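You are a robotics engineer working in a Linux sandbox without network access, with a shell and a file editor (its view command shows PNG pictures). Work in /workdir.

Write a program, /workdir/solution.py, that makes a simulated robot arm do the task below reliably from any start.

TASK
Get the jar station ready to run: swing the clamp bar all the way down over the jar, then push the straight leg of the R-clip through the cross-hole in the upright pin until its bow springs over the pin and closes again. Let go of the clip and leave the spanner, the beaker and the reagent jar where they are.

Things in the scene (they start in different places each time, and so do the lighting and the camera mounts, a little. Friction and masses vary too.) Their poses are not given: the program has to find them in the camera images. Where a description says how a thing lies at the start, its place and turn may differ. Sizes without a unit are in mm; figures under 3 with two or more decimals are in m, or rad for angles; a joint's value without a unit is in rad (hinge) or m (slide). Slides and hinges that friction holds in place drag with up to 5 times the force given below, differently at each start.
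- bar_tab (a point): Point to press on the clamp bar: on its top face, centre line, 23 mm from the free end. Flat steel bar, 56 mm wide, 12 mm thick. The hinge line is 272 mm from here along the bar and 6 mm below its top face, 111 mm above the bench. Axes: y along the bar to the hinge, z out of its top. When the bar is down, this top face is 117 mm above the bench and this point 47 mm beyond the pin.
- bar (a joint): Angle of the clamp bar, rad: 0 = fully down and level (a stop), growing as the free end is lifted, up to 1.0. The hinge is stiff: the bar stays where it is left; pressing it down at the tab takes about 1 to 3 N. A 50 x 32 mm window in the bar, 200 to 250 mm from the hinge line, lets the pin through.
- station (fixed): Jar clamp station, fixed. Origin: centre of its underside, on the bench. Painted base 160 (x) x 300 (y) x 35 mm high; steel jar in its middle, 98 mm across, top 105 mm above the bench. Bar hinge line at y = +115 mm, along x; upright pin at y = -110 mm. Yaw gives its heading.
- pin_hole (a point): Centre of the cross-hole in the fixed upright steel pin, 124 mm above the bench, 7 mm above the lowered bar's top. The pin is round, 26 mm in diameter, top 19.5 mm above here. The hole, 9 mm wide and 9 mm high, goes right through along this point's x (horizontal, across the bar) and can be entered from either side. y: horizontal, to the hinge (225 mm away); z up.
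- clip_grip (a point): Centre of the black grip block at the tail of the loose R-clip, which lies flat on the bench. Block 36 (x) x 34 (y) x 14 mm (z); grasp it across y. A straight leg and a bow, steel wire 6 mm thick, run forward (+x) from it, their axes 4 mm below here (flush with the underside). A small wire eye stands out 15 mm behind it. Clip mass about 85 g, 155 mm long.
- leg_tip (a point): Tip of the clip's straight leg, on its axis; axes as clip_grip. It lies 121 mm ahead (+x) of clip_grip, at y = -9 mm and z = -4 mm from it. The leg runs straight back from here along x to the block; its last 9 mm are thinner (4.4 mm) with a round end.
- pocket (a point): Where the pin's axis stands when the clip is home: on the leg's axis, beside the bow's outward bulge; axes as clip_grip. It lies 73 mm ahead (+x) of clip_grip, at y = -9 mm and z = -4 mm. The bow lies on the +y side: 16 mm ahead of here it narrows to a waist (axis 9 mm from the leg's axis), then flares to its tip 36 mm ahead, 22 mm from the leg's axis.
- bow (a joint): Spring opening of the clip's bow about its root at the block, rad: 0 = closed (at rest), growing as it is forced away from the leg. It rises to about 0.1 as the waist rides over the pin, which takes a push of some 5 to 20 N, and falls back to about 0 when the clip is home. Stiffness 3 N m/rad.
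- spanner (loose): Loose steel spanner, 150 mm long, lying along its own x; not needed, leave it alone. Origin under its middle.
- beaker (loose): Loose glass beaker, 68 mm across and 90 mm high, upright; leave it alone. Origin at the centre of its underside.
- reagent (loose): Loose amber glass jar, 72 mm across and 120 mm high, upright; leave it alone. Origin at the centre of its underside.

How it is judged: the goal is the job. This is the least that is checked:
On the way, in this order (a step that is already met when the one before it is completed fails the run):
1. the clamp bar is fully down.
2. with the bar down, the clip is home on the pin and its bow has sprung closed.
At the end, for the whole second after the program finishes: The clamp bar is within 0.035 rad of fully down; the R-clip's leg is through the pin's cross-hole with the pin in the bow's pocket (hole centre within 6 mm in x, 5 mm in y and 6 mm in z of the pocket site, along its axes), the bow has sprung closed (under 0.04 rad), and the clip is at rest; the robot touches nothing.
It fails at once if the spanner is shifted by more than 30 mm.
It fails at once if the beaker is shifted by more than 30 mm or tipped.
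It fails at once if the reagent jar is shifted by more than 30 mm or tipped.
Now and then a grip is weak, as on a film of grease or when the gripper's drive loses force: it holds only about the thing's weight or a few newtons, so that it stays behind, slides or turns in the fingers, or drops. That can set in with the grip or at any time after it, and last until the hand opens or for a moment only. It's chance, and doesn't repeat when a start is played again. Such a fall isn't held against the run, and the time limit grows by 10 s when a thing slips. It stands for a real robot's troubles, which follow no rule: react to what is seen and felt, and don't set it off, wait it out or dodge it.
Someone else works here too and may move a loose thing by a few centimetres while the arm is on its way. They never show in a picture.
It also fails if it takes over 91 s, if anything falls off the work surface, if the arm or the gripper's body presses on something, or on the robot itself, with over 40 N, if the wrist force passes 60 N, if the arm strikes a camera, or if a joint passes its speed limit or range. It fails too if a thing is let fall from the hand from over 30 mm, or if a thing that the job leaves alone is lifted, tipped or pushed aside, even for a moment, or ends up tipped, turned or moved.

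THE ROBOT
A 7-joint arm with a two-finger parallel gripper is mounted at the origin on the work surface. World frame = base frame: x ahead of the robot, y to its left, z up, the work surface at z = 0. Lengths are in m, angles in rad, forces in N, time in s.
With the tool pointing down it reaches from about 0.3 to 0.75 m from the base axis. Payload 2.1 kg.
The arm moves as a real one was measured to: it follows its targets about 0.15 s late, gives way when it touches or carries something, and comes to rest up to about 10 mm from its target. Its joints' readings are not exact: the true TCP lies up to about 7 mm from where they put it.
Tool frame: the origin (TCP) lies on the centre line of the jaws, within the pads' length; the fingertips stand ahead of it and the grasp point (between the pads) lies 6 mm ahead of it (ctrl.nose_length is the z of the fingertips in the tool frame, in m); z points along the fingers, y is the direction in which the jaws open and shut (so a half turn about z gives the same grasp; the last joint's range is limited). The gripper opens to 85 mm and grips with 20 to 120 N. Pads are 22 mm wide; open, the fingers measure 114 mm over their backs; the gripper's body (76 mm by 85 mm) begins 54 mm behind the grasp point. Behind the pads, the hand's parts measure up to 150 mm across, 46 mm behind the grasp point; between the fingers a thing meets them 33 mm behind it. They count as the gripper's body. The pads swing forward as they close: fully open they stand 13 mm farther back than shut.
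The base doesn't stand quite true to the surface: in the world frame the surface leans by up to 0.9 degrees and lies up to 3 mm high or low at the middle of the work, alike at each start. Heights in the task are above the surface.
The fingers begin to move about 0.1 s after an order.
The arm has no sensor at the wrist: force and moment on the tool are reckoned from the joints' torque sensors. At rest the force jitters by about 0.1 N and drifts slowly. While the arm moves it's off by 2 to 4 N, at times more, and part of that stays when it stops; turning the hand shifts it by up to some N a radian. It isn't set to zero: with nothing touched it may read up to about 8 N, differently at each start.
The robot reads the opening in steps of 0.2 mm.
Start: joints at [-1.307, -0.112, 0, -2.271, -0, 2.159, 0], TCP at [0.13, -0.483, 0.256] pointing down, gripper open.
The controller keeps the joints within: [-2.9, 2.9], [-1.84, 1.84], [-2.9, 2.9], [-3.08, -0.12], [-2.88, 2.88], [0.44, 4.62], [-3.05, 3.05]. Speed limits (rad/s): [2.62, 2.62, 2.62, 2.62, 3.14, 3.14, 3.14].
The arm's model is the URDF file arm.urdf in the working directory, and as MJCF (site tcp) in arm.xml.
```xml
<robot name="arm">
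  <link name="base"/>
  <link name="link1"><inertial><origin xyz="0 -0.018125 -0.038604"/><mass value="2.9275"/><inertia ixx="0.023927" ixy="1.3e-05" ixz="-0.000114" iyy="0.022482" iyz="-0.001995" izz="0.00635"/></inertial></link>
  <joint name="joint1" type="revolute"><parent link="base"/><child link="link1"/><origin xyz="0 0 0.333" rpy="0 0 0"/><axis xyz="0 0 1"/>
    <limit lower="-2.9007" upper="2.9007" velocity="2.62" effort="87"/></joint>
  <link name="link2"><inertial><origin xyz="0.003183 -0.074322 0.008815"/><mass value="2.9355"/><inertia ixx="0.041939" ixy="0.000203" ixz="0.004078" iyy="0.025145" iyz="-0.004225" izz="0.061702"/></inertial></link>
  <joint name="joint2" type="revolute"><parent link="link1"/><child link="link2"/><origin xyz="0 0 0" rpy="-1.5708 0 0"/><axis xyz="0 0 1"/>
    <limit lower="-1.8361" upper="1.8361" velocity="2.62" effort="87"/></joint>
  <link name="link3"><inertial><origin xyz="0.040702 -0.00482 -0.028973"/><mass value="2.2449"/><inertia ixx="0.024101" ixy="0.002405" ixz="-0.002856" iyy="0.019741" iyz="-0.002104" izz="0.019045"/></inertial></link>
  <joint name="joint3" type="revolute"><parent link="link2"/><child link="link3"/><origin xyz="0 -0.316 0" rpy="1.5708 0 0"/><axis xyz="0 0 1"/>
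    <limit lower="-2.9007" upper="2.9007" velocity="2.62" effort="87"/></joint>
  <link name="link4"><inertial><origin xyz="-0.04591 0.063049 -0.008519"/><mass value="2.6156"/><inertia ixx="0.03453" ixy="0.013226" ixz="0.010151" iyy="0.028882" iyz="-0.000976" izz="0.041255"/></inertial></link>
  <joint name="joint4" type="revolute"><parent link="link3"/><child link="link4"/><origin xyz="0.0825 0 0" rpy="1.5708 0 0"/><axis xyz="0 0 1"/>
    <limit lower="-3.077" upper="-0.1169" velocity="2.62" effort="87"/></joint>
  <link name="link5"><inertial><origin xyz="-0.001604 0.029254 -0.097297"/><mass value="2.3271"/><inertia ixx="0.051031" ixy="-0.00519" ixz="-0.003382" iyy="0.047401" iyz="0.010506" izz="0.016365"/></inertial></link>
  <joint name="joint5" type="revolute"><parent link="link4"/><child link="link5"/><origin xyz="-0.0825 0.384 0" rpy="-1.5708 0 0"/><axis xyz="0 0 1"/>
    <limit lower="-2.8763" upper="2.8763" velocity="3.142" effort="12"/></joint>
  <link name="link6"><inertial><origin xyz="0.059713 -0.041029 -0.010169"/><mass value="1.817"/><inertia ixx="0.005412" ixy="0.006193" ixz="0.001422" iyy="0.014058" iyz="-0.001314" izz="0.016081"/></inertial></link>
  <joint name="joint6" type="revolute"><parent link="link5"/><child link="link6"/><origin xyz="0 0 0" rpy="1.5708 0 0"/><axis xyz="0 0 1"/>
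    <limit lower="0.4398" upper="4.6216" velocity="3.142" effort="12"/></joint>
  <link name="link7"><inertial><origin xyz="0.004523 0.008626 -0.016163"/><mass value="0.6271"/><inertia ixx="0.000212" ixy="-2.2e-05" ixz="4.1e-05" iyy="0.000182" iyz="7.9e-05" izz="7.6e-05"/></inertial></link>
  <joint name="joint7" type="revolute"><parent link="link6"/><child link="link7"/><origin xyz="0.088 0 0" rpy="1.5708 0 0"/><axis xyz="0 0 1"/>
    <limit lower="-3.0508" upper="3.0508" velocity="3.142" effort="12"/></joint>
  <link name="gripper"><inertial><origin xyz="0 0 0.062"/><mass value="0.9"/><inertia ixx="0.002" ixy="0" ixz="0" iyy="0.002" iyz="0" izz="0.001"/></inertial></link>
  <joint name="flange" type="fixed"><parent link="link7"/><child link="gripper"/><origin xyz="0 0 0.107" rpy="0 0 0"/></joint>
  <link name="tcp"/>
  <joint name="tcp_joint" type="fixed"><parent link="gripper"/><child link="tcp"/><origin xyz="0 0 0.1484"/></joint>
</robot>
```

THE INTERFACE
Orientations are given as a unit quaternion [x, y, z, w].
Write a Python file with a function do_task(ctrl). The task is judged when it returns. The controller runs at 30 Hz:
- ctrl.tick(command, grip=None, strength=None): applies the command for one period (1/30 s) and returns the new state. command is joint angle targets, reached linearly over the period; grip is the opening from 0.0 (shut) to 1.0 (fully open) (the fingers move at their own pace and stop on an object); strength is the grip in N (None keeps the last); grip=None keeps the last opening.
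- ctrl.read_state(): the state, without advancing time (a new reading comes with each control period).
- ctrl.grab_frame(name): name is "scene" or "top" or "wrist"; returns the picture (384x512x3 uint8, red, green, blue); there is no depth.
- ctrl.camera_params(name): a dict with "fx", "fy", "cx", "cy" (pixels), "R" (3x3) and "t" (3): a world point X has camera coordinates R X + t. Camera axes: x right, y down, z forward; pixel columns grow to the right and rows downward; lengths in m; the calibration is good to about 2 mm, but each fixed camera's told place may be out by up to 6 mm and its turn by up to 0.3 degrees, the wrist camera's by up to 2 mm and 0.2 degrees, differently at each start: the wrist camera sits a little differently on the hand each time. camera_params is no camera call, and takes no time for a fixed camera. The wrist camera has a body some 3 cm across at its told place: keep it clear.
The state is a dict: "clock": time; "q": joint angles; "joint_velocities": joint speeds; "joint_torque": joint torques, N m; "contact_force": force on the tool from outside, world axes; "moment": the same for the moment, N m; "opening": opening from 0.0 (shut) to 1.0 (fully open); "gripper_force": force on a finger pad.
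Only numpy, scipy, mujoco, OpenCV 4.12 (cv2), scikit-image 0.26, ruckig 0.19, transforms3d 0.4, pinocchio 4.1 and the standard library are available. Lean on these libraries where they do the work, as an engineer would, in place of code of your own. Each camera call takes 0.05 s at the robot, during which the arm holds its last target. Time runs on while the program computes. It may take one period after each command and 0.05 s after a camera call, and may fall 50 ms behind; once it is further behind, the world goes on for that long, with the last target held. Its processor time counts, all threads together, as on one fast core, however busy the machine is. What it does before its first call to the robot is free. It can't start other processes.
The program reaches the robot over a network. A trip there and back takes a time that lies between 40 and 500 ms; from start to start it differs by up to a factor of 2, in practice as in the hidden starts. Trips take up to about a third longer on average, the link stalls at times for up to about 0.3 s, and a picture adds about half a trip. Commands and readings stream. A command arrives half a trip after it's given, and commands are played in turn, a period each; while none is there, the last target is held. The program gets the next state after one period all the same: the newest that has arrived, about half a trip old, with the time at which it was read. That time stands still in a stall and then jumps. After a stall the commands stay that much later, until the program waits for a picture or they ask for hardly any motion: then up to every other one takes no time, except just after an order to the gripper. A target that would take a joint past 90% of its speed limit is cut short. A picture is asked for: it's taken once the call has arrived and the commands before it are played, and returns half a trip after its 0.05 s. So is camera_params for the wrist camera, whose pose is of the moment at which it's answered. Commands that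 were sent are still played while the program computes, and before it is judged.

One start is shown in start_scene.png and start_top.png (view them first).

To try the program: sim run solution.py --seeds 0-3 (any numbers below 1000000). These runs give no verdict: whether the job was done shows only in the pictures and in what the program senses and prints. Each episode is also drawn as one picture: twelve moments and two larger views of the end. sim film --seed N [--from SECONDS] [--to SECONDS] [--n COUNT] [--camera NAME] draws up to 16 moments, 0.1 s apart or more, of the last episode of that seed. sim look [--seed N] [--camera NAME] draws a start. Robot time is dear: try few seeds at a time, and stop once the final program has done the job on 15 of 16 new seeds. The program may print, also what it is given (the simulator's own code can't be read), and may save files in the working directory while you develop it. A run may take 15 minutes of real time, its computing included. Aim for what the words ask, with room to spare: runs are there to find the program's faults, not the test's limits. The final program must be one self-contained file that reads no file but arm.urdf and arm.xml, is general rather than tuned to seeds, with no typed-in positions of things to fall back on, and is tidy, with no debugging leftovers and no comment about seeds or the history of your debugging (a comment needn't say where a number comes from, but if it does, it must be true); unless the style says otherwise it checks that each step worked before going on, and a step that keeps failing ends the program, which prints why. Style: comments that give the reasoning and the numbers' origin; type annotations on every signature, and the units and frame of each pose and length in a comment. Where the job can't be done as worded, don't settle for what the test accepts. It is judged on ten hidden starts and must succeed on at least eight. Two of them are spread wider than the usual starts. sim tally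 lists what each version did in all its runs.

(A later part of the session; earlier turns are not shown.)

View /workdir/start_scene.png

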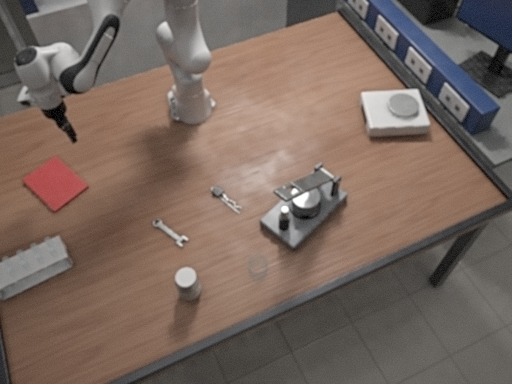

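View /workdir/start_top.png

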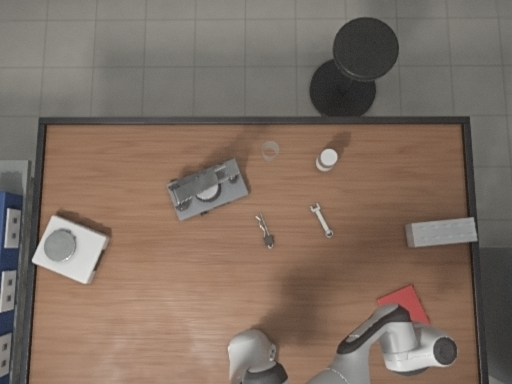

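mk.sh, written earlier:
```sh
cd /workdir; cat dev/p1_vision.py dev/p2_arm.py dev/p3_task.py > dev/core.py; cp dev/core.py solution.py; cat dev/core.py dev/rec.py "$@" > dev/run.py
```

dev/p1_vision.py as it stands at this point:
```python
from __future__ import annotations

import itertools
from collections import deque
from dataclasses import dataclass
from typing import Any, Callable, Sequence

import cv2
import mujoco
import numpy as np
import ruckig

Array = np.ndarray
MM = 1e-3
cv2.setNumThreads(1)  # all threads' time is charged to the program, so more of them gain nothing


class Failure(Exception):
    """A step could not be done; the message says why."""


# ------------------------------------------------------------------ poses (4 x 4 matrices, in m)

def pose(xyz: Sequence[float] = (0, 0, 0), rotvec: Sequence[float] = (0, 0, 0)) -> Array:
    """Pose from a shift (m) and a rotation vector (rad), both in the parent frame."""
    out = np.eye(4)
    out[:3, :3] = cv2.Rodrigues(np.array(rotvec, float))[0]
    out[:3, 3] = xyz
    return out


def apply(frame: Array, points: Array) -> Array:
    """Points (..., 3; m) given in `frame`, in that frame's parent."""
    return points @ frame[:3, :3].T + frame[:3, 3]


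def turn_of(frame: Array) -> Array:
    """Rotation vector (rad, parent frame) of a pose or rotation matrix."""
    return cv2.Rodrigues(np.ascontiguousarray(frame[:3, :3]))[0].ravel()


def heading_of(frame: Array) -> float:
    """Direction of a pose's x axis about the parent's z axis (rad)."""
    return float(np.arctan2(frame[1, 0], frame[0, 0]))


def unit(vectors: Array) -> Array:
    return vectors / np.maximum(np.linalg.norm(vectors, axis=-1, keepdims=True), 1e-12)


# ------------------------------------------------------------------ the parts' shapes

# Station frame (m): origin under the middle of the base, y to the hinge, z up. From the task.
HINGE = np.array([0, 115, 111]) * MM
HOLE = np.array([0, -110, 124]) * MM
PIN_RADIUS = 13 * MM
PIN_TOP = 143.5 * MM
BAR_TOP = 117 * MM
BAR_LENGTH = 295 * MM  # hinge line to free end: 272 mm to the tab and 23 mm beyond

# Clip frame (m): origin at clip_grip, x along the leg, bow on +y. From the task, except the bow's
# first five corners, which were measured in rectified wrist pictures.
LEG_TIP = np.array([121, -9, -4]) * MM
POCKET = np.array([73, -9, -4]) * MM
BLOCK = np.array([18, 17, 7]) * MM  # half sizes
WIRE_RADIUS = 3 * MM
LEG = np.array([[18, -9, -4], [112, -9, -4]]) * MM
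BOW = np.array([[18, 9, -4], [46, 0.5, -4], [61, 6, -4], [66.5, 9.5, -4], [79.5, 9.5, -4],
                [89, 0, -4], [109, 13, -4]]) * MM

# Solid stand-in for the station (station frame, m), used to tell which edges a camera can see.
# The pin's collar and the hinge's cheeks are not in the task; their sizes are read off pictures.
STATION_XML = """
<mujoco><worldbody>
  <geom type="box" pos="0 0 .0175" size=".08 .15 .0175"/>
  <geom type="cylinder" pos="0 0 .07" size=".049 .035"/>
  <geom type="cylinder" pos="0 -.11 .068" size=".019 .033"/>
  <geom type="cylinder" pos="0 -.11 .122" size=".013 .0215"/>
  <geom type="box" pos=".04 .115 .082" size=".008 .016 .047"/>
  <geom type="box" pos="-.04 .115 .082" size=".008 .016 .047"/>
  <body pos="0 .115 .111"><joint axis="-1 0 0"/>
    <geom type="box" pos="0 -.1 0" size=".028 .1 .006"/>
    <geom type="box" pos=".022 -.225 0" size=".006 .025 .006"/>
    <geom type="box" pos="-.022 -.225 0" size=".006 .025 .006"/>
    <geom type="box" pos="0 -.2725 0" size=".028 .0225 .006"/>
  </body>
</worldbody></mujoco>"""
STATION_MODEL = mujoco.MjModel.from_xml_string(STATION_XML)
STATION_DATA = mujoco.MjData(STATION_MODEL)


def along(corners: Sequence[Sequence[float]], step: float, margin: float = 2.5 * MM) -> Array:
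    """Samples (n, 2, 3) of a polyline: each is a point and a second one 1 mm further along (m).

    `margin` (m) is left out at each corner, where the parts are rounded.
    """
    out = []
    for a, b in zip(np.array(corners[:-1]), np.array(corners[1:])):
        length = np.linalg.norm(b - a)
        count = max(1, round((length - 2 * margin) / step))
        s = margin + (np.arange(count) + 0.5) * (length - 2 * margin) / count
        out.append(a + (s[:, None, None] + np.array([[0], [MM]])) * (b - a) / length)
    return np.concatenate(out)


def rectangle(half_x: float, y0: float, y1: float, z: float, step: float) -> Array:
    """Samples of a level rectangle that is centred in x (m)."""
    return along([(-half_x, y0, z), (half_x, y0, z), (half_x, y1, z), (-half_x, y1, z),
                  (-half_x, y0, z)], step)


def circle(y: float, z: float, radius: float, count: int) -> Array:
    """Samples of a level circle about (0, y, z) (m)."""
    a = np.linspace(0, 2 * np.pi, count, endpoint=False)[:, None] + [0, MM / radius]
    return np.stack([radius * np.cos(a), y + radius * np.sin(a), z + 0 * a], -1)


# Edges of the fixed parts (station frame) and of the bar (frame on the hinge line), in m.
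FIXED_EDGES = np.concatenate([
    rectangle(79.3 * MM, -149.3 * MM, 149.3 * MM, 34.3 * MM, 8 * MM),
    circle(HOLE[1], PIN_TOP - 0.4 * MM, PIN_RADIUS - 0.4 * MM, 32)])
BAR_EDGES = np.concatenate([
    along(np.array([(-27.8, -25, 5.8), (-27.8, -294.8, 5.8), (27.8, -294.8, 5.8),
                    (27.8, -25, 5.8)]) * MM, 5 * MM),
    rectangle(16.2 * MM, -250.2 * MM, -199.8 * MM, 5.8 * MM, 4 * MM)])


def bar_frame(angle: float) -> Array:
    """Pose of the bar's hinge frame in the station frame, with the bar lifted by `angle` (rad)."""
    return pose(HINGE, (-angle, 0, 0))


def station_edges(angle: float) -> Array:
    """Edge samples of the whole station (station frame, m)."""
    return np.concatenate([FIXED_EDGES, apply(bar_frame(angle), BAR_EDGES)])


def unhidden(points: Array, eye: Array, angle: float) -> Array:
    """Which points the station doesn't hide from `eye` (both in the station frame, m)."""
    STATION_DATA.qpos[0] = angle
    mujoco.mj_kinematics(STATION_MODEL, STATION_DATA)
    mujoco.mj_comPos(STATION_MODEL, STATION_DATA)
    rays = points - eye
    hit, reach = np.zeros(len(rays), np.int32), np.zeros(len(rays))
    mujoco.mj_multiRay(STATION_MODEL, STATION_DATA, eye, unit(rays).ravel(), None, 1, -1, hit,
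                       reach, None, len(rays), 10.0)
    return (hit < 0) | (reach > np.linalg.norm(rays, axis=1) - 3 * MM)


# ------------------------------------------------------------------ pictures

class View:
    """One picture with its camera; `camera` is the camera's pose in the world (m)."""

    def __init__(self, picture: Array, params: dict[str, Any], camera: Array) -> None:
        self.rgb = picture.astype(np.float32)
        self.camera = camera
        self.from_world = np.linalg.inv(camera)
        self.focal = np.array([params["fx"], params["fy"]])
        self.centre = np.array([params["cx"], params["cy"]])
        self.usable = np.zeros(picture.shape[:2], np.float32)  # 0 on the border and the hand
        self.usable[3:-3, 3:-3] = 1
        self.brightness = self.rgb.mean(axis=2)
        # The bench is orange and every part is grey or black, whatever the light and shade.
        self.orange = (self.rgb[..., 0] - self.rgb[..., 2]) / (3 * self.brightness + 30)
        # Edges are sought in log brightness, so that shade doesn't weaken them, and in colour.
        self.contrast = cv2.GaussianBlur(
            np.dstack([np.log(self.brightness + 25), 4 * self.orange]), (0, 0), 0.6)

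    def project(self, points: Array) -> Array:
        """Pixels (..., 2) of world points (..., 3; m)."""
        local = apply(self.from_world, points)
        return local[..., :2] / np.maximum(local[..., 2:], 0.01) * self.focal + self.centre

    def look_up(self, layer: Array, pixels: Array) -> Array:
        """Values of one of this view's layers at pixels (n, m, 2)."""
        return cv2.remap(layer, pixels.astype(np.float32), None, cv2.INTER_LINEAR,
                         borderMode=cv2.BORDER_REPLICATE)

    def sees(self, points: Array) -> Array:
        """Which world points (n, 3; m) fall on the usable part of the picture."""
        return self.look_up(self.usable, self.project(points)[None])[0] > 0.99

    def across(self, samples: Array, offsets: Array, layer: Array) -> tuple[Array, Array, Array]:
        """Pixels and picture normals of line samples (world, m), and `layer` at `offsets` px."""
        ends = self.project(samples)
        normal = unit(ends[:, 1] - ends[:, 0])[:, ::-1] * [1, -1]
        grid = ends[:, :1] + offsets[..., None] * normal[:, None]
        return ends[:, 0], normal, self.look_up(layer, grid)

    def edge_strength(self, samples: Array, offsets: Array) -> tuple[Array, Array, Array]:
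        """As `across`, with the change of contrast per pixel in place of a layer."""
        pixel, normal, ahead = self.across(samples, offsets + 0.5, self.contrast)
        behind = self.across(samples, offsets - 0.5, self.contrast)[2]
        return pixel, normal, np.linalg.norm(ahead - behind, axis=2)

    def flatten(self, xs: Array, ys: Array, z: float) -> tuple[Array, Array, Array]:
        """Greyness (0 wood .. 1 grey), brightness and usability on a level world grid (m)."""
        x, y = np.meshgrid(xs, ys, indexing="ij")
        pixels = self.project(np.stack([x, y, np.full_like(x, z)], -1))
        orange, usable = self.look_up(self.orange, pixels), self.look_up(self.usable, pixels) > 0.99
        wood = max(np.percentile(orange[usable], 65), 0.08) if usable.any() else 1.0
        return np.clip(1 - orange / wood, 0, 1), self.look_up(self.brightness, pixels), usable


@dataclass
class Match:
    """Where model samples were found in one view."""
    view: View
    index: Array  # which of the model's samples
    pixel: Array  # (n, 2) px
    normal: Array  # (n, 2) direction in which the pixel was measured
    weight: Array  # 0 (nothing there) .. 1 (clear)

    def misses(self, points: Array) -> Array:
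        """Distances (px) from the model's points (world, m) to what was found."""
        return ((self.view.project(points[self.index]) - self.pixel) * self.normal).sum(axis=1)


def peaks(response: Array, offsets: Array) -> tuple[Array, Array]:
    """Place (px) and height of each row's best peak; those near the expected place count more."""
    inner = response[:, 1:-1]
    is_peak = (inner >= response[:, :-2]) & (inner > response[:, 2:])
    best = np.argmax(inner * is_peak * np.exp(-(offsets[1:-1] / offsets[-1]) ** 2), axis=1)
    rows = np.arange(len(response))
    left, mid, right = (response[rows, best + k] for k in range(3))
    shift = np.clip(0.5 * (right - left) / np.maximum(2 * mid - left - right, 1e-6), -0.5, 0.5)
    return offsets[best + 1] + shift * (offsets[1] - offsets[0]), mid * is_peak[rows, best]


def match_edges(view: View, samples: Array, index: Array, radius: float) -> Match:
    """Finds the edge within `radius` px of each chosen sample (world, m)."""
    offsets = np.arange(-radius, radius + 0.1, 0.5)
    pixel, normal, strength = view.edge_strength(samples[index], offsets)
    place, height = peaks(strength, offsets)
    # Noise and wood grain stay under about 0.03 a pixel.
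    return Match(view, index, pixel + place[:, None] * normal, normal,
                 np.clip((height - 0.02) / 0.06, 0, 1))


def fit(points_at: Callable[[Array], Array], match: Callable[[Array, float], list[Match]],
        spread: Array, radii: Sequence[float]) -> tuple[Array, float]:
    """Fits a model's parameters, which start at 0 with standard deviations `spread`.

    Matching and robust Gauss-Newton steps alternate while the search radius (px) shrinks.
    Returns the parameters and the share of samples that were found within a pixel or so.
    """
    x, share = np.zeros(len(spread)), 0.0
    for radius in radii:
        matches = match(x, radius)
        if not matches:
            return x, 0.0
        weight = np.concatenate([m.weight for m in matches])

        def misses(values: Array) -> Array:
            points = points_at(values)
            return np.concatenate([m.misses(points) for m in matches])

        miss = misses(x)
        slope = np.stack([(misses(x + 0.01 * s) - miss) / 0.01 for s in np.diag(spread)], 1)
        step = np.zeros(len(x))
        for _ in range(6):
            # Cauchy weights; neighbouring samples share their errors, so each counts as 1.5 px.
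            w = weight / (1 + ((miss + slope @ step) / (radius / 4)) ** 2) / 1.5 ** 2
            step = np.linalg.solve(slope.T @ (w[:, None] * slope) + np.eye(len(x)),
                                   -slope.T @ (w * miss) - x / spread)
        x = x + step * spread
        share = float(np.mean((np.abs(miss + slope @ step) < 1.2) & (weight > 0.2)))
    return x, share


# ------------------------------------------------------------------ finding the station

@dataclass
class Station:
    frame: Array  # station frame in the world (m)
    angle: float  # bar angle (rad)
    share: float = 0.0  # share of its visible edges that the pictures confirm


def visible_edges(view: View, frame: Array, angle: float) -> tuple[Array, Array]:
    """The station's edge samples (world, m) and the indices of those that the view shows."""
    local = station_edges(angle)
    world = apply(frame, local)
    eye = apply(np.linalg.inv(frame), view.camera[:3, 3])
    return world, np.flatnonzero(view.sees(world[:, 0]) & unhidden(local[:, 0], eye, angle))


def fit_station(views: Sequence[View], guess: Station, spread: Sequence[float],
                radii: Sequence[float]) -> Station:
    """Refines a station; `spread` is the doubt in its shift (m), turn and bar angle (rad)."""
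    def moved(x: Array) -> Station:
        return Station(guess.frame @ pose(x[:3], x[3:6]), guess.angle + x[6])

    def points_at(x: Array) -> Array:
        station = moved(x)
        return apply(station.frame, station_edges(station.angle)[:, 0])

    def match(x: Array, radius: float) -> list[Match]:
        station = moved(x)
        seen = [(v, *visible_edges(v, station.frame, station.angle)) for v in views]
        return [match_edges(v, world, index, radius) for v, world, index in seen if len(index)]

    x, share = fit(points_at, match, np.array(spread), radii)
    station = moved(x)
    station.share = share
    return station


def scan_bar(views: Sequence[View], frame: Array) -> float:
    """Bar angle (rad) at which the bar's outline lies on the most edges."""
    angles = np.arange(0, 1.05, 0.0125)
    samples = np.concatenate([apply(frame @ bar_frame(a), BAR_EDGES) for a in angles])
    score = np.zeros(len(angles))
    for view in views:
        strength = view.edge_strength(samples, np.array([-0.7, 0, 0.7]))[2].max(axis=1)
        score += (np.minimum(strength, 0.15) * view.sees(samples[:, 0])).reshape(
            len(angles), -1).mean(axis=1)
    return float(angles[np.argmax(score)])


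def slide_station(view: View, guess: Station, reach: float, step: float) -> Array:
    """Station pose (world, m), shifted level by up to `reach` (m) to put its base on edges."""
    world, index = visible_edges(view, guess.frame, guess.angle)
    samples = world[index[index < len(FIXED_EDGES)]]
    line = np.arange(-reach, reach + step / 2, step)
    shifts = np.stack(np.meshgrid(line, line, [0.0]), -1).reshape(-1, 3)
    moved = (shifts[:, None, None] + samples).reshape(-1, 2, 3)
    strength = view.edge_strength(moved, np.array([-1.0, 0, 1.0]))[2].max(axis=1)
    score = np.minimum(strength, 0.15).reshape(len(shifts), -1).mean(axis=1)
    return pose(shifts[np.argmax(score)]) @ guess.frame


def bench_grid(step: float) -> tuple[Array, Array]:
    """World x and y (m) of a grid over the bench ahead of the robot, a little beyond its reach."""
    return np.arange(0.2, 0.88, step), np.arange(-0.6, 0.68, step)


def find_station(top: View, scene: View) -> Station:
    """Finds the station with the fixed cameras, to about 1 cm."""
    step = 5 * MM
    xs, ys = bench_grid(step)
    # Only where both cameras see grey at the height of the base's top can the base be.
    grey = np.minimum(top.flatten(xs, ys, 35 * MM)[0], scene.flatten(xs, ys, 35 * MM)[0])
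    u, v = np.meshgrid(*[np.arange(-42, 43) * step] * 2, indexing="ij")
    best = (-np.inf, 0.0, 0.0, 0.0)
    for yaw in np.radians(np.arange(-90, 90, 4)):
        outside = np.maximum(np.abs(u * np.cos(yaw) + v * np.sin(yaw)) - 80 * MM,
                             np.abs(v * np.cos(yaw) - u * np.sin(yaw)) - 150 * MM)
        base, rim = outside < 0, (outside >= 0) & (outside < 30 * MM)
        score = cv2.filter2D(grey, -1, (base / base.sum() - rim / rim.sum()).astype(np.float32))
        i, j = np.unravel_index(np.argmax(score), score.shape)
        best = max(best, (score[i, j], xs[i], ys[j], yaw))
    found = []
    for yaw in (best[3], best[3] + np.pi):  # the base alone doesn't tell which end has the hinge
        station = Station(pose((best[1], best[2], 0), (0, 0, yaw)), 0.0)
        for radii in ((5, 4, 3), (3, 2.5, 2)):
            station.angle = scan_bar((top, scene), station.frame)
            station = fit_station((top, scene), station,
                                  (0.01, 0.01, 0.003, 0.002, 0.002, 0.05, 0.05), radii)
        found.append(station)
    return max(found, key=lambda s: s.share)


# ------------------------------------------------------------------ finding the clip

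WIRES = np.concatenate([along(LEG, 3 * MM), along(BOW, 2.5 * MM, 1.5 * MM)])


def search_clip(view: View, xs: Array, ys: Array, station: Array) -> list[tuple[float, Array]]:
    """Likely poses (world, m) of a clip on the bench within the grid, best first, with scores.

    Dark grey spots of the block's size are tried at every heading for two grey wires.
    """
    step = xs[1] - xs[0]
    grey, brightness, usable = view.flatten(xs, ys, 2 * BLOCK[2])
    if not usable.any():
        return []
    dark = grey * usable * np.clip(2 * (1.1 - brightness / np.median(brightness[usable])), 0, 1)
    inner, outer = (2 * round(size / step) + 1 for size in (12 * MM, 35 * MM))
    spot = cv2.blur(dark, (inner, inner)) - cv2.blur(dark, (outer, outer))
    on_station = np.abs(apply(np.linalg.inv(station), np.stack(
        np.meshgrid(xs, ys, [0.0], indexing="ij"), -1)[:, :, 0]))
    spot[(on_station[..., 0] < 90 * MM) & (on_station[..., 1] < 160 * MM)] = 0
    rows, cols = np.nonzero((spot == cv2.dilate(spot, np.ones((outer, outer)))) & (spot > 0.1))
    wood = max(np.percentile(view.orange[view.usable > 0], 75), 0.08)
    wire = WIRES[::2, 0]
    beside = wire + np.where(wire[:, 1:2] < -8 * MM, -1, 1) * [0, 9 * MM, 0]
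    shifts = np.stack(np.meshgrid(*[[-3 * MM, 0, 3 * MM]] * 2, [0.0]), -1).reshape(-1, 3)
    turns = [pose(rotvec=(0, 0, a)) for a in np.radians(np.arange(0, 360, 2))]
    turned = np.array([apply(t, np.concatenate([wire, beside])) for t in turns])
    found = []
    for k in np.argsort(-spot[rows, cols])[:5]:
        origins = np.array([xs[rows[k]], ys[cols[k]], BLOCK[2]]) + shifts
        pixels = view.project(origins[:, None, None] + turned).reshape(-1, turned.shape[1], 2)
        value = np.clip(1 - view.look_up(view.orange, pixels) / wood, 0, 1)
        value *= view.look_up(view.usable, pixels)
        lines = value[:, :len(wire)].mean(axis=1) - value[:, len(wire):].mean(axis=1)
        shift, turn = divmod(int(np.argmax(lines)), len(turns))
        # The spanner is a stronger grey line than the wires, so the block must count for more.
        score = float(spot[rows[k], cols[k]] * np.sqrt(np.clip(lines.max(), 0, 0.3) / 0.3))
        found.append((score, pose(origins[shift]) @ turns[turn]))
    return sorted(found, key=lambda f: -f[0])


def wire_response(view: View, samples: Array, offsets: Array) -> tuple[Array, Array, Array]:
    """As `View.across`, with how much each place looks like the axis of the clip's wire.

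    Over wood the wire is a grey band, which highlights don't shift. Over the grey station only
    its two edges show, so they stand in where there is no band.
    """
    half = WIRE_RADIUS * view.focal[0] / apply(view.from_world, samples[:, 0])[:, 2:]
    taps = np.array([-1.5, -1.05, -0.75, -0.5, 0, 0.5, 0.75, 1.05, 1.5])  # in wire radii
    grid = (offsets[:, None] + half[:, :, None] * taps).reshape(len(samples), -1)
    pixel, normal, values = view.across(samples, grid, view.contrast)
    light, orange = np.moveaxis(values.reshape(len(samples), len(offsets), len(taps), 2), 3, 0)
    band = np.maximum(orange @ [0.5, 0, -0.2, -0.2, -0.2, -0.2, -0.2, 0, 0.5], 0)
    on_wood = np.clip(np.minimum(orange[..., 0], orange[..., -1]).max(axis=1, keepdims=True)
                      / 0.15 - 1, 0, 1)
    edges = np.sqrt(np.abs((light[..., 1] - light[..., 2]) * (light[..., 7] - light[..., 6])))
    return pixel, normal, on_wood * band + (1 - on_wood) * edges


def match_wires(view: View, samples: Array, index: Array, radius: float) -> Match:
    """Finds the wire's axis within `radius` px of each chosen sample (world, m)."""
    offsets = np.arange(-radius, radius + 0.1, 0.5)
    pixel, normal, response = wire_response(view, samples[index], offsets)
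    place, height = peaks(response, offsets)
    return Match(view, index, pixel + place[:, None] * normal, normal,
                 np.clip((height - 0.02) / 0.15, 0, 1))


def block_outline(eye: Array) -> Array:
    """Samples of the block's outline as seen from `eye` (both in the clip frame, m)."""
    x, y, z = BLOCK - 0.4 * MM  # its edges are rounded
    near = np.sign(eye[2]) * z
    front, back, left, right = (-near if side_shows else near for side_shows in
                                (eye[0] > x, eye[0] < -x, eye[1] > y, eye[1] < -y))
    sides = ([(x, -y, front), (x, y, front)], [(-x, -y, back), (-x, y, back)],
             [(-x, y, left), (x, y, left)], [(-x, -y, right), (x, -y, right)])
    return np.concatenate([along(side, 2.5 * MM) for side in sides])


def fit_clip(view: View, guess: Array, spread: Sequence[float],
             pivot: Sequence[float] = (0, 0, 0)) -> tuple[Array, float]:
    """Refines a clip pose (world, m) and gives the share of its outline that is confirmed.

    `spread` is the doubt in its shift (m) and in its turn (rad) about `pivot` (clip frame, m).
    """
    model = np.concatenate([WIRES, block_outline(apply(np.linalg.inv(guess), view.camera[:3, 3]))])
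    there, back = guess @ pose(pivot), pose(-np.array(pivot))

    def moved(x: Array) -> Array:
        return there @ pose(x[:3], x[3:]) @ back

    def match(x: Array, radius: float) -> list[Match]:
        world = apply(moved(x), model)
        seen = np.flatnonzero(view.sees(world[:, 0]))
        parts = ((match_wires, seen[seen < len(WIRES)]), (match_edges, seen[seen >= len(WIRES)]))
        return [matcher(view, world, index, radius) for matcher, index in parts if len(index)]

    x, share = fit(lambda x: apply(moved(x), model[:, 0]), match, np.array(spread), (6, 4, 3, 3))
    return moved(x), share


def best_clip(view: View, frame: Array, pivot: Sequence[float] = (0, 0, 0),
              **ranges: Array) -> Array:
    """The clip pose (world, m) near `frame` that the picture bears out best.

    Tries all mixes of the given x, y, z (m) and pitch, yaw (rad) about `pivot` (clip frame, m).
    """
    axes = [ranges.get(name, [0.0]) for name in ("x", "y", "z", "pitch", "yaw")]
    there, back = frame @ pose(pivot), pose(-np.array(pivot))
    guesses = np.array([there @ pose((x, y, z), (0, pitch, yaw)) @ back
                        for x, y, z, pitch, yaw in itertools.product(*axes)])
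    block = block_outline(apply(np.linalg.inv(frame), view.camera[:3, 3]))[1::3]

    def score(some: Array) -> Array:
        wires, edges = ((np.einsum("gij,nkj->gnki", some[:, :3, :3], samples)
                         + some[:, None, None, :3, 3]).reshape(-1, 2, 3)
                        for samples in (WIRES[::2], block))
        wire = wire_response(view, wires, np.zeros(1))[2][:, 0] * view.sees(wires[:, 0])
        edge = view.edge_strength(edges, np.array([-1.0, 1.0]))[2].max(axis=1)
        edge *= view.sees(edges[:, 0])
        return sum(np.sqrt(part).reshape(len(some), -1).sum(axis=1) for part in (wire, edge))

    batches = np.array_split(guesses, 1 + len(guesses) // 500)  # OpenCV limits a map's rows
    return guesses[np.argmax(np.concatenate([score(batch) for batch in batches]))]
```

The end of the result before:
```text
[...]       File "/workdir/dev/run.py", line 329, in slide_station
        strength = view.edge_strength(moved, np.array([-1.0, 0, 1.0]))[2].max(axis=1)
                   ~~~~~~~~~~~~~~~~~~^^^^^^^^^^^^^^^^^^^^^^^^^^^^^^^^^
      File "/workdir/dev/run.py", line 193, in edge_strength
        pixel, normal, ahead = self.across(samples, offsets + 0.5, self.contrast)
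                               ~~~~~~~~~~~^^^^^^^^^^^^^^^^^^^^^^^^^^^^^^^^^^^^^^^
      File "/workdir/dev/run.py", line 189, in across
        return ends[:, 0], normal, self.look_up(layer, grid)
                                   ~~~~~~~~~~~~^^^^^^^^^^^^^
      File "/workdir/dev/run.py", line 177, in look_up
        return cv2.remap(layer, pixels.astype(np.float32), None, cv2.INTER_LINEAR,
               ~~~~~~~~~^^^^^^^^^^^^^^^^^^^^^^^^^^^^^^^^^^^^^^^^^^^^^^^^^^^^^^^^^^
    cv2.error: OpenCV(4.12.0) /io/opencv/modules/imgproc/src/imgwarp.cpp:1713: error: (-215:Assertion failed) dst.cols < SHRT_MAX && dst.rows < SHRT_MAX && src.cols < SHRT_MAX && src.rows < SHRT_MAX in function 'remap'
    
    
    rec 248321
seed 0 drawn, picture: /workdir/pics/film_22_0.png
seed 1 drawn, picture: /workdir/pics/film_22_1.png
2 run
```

```bash
cd /workdir; python - <<'E'
s=open('dev/p1_vision.py').read()
s=s.replace('''        return cv2.remap(layer, pixels.astype(np.float32), None, cv2.INTER_LINEAR,
                         borderMode=cv2.BORDER_REPLICATE)''','''        parts = np.array_split(pixels.astype(np.float32), 1 + len(pixels) // 32000)  # OpenCV's cap
        return np.concatenate([cv2.remap(layer, part, None, cv2.INTER_LINEAR,
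                                         borderMode=cv2.BORDER_REPLICATE) for part in parts])''')
s=s.replace("self.project(points)[None])[0] > 0.99","self.project(points)[:, None])[:, 0] > 0.99")
a=s.index("    def score(some")
s=s[:a]+'''    wires, edges = ((np.einsum("gij,nkj->gnki", guesses[:, :3, :3], samples, optimize=True)
                     + guesses[:, None, None, :3, 3]).reshape(-1, 2, 3)
                    for samples in (WIRES[::2], block))
    wire = wire_response(view, wires, np.zeros(1))[2][:, 0] * view.sees(wires[:, 0])
    edge = view.edge_strength(edges, np.array([-1.0, 1.0]))[2].max(axis=1) * view.sees(edges[:, 0])
    score = sum(np.sqrt(part).reshape(len(guesses), -1).sum(axis=1) for part in (wire, edge))
    return guesses[np.argmax(score)]
'''
s=s.replace("[1::3]\n\n    wires","[1::3]\n    wires")
open('dev/p1_vision.py','w').write(s)
E
wc -l dev/p?_*.py; grep -c "^def slide" dev/p1_vision.py; sh dev/mk.sh dev/wig.py;  sim run dev/run.py --seeds 0
```

```text
  484 dev/p1_vision.py
  235 dev/p2_arm.py
  467 dev/p3_task.py
 1186 total
1
seed 0: stopped at 101.01 s: out of time (101.01 s, 1.05 s of it while the program computed)
  peaks (forces smoothed over 0.04 s; joint_speed as a share of its limit): {'wrist_N': 15.72, 'joint_speed': 0.7}
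  printed:
      0.0 __init__ (array([0.633, 0.287]), 0.18, np.float64(0.76), 0.85, array([-0.8,  0.6,  1.1, -2.1, -0.6,  2.2, -2.6]))
     10.9 press_bar (np.float64(1.03), 0.52)
     14.1 survey_pin (True, array([658.153, 172.377, 123.811]), array([-0.027, -0.011,  0.157]), 0.73)
      [0.91] 18.4 see_lying_clip (array([ 643.266, -106.61 ,    5.781]), array([-0.03 ,  0.001,  1.045]))
      [0.69]  [0.85]  [0.50] 20.2 see_lying_clip (array([ 642.623, -105.216,   10.072]), array([ 0.039, -0.089,  1.063]))
     23.5 close_on [ 2.   1.5 20.5] [  16. -110.    0.] tip [-118.7   -7.5   11.3]
      [0.85]  [0.90] 24.8 see_held_clip [-0.6 -1.1 20.5] [ 15. -98.  24.] tip [-121.6   -7.2   12.8] gap 31.2 99N tip [  34.5 -180.8  -94.9]
     24.8 pick_up [-0.5 -1.1 20.5] [  15. -110.   26.] tip [-121.4   -7.    11.3]
      [0.88] 30.5 see_held_clip [-0.6 -1.2 20.2] [  14. -101.   24.] tip [-121.6   -7.3   12. ] gap 31.2 99N tip [-66.2   0.2  -3.2]
      [0.83] 37.5 see_held_clip [-0.3 -1.2 20.3] [  15. -100.   25.] tip [-121.3   -7.2   12.3] gap 31.2 100N tip [-10.8   2.5  -4.9]
      [0.83] 43.6 see_held_clip [-0.7 -1.  19.8] [  15. -100.   23.] tip [-121.7   -7.3   11.8] gap 31.2 100N tip [-26.4   2.6  -1. ]
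      [0.80] 51.2 see_held_clip [-1.  -1.1 19.4] [  15. -105.   24.] tip [-122.    -7.3   10.8] gap 31.2 100N tip [-10.3  -3.1  -8.2]
      [0.79] 58.7 see_held_clip [-0.3 -1.2 20.4] [  14. -101.   25.] tip [-121.3   -7.2   12.3] gap 31.2 100N tip [-10.4   4.   -5.2]
      [0.59] 67.8 see_held_clip [ 2.2 -1.8 24.2] [  14. -149.   33.] tip [-118.3   -6.9   10.2] gap 31.2 100N tip [ 11.2 -14.9  -6.3]
    Starting over with the clip: the clip slid 5 mm and turned -0.04 rad in the fingers.
     77.7 put_back 
      [0.58]  [0.77]  [0.54] 78.2 see_lying_clip (array([ 635.255, -104.936,   10.09 ]), array([-0.054, -0.092,  1.074]))
      [0.68]  [0.90]  [0.56] 80.2 see_lying_clip (array([ 635.991, -105.58 ,    9.353]), array([ 0.025, -0.065,  1.079]))
     83.4 close_on [ 1.1  3.  21.2] [ 16. -82.   3.] tip [-119.8   -5.7   15.4]
      [0.90]  [0.89] 84.7 see_held_clip [-0.6 -1.2 20.3] [ 14. -74.  36.] tip [-121.8   -5.8   15.4] gap 31.2 100N tip [  25.6 -179.4  -95. ]
     84.7 pick_up [-0.6 -1.2 20.3] [ 14. -82.  38.] tip [-121.8   -5.6   14.5]
      [0.90] 90.0 see_held_clip [-0.5 -1.1 20.1] [ 15. -81.  34.] tip [-121.7   -6.    14.4] gap 31.2 100N tip [-66.2  -0.   -3.4]
      [0.84] 97.0 see_held_clip [-0.5 -1.1 19.9] [ 14. -81.  35.] tip [-121.7   -5.8   14.2] gap 31.2 100N tip [-11.2   1.1  -5.7]
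    rec 3481
seed 0 drawn, picture: /workdir/pics/film_23_0.png
1 run
```

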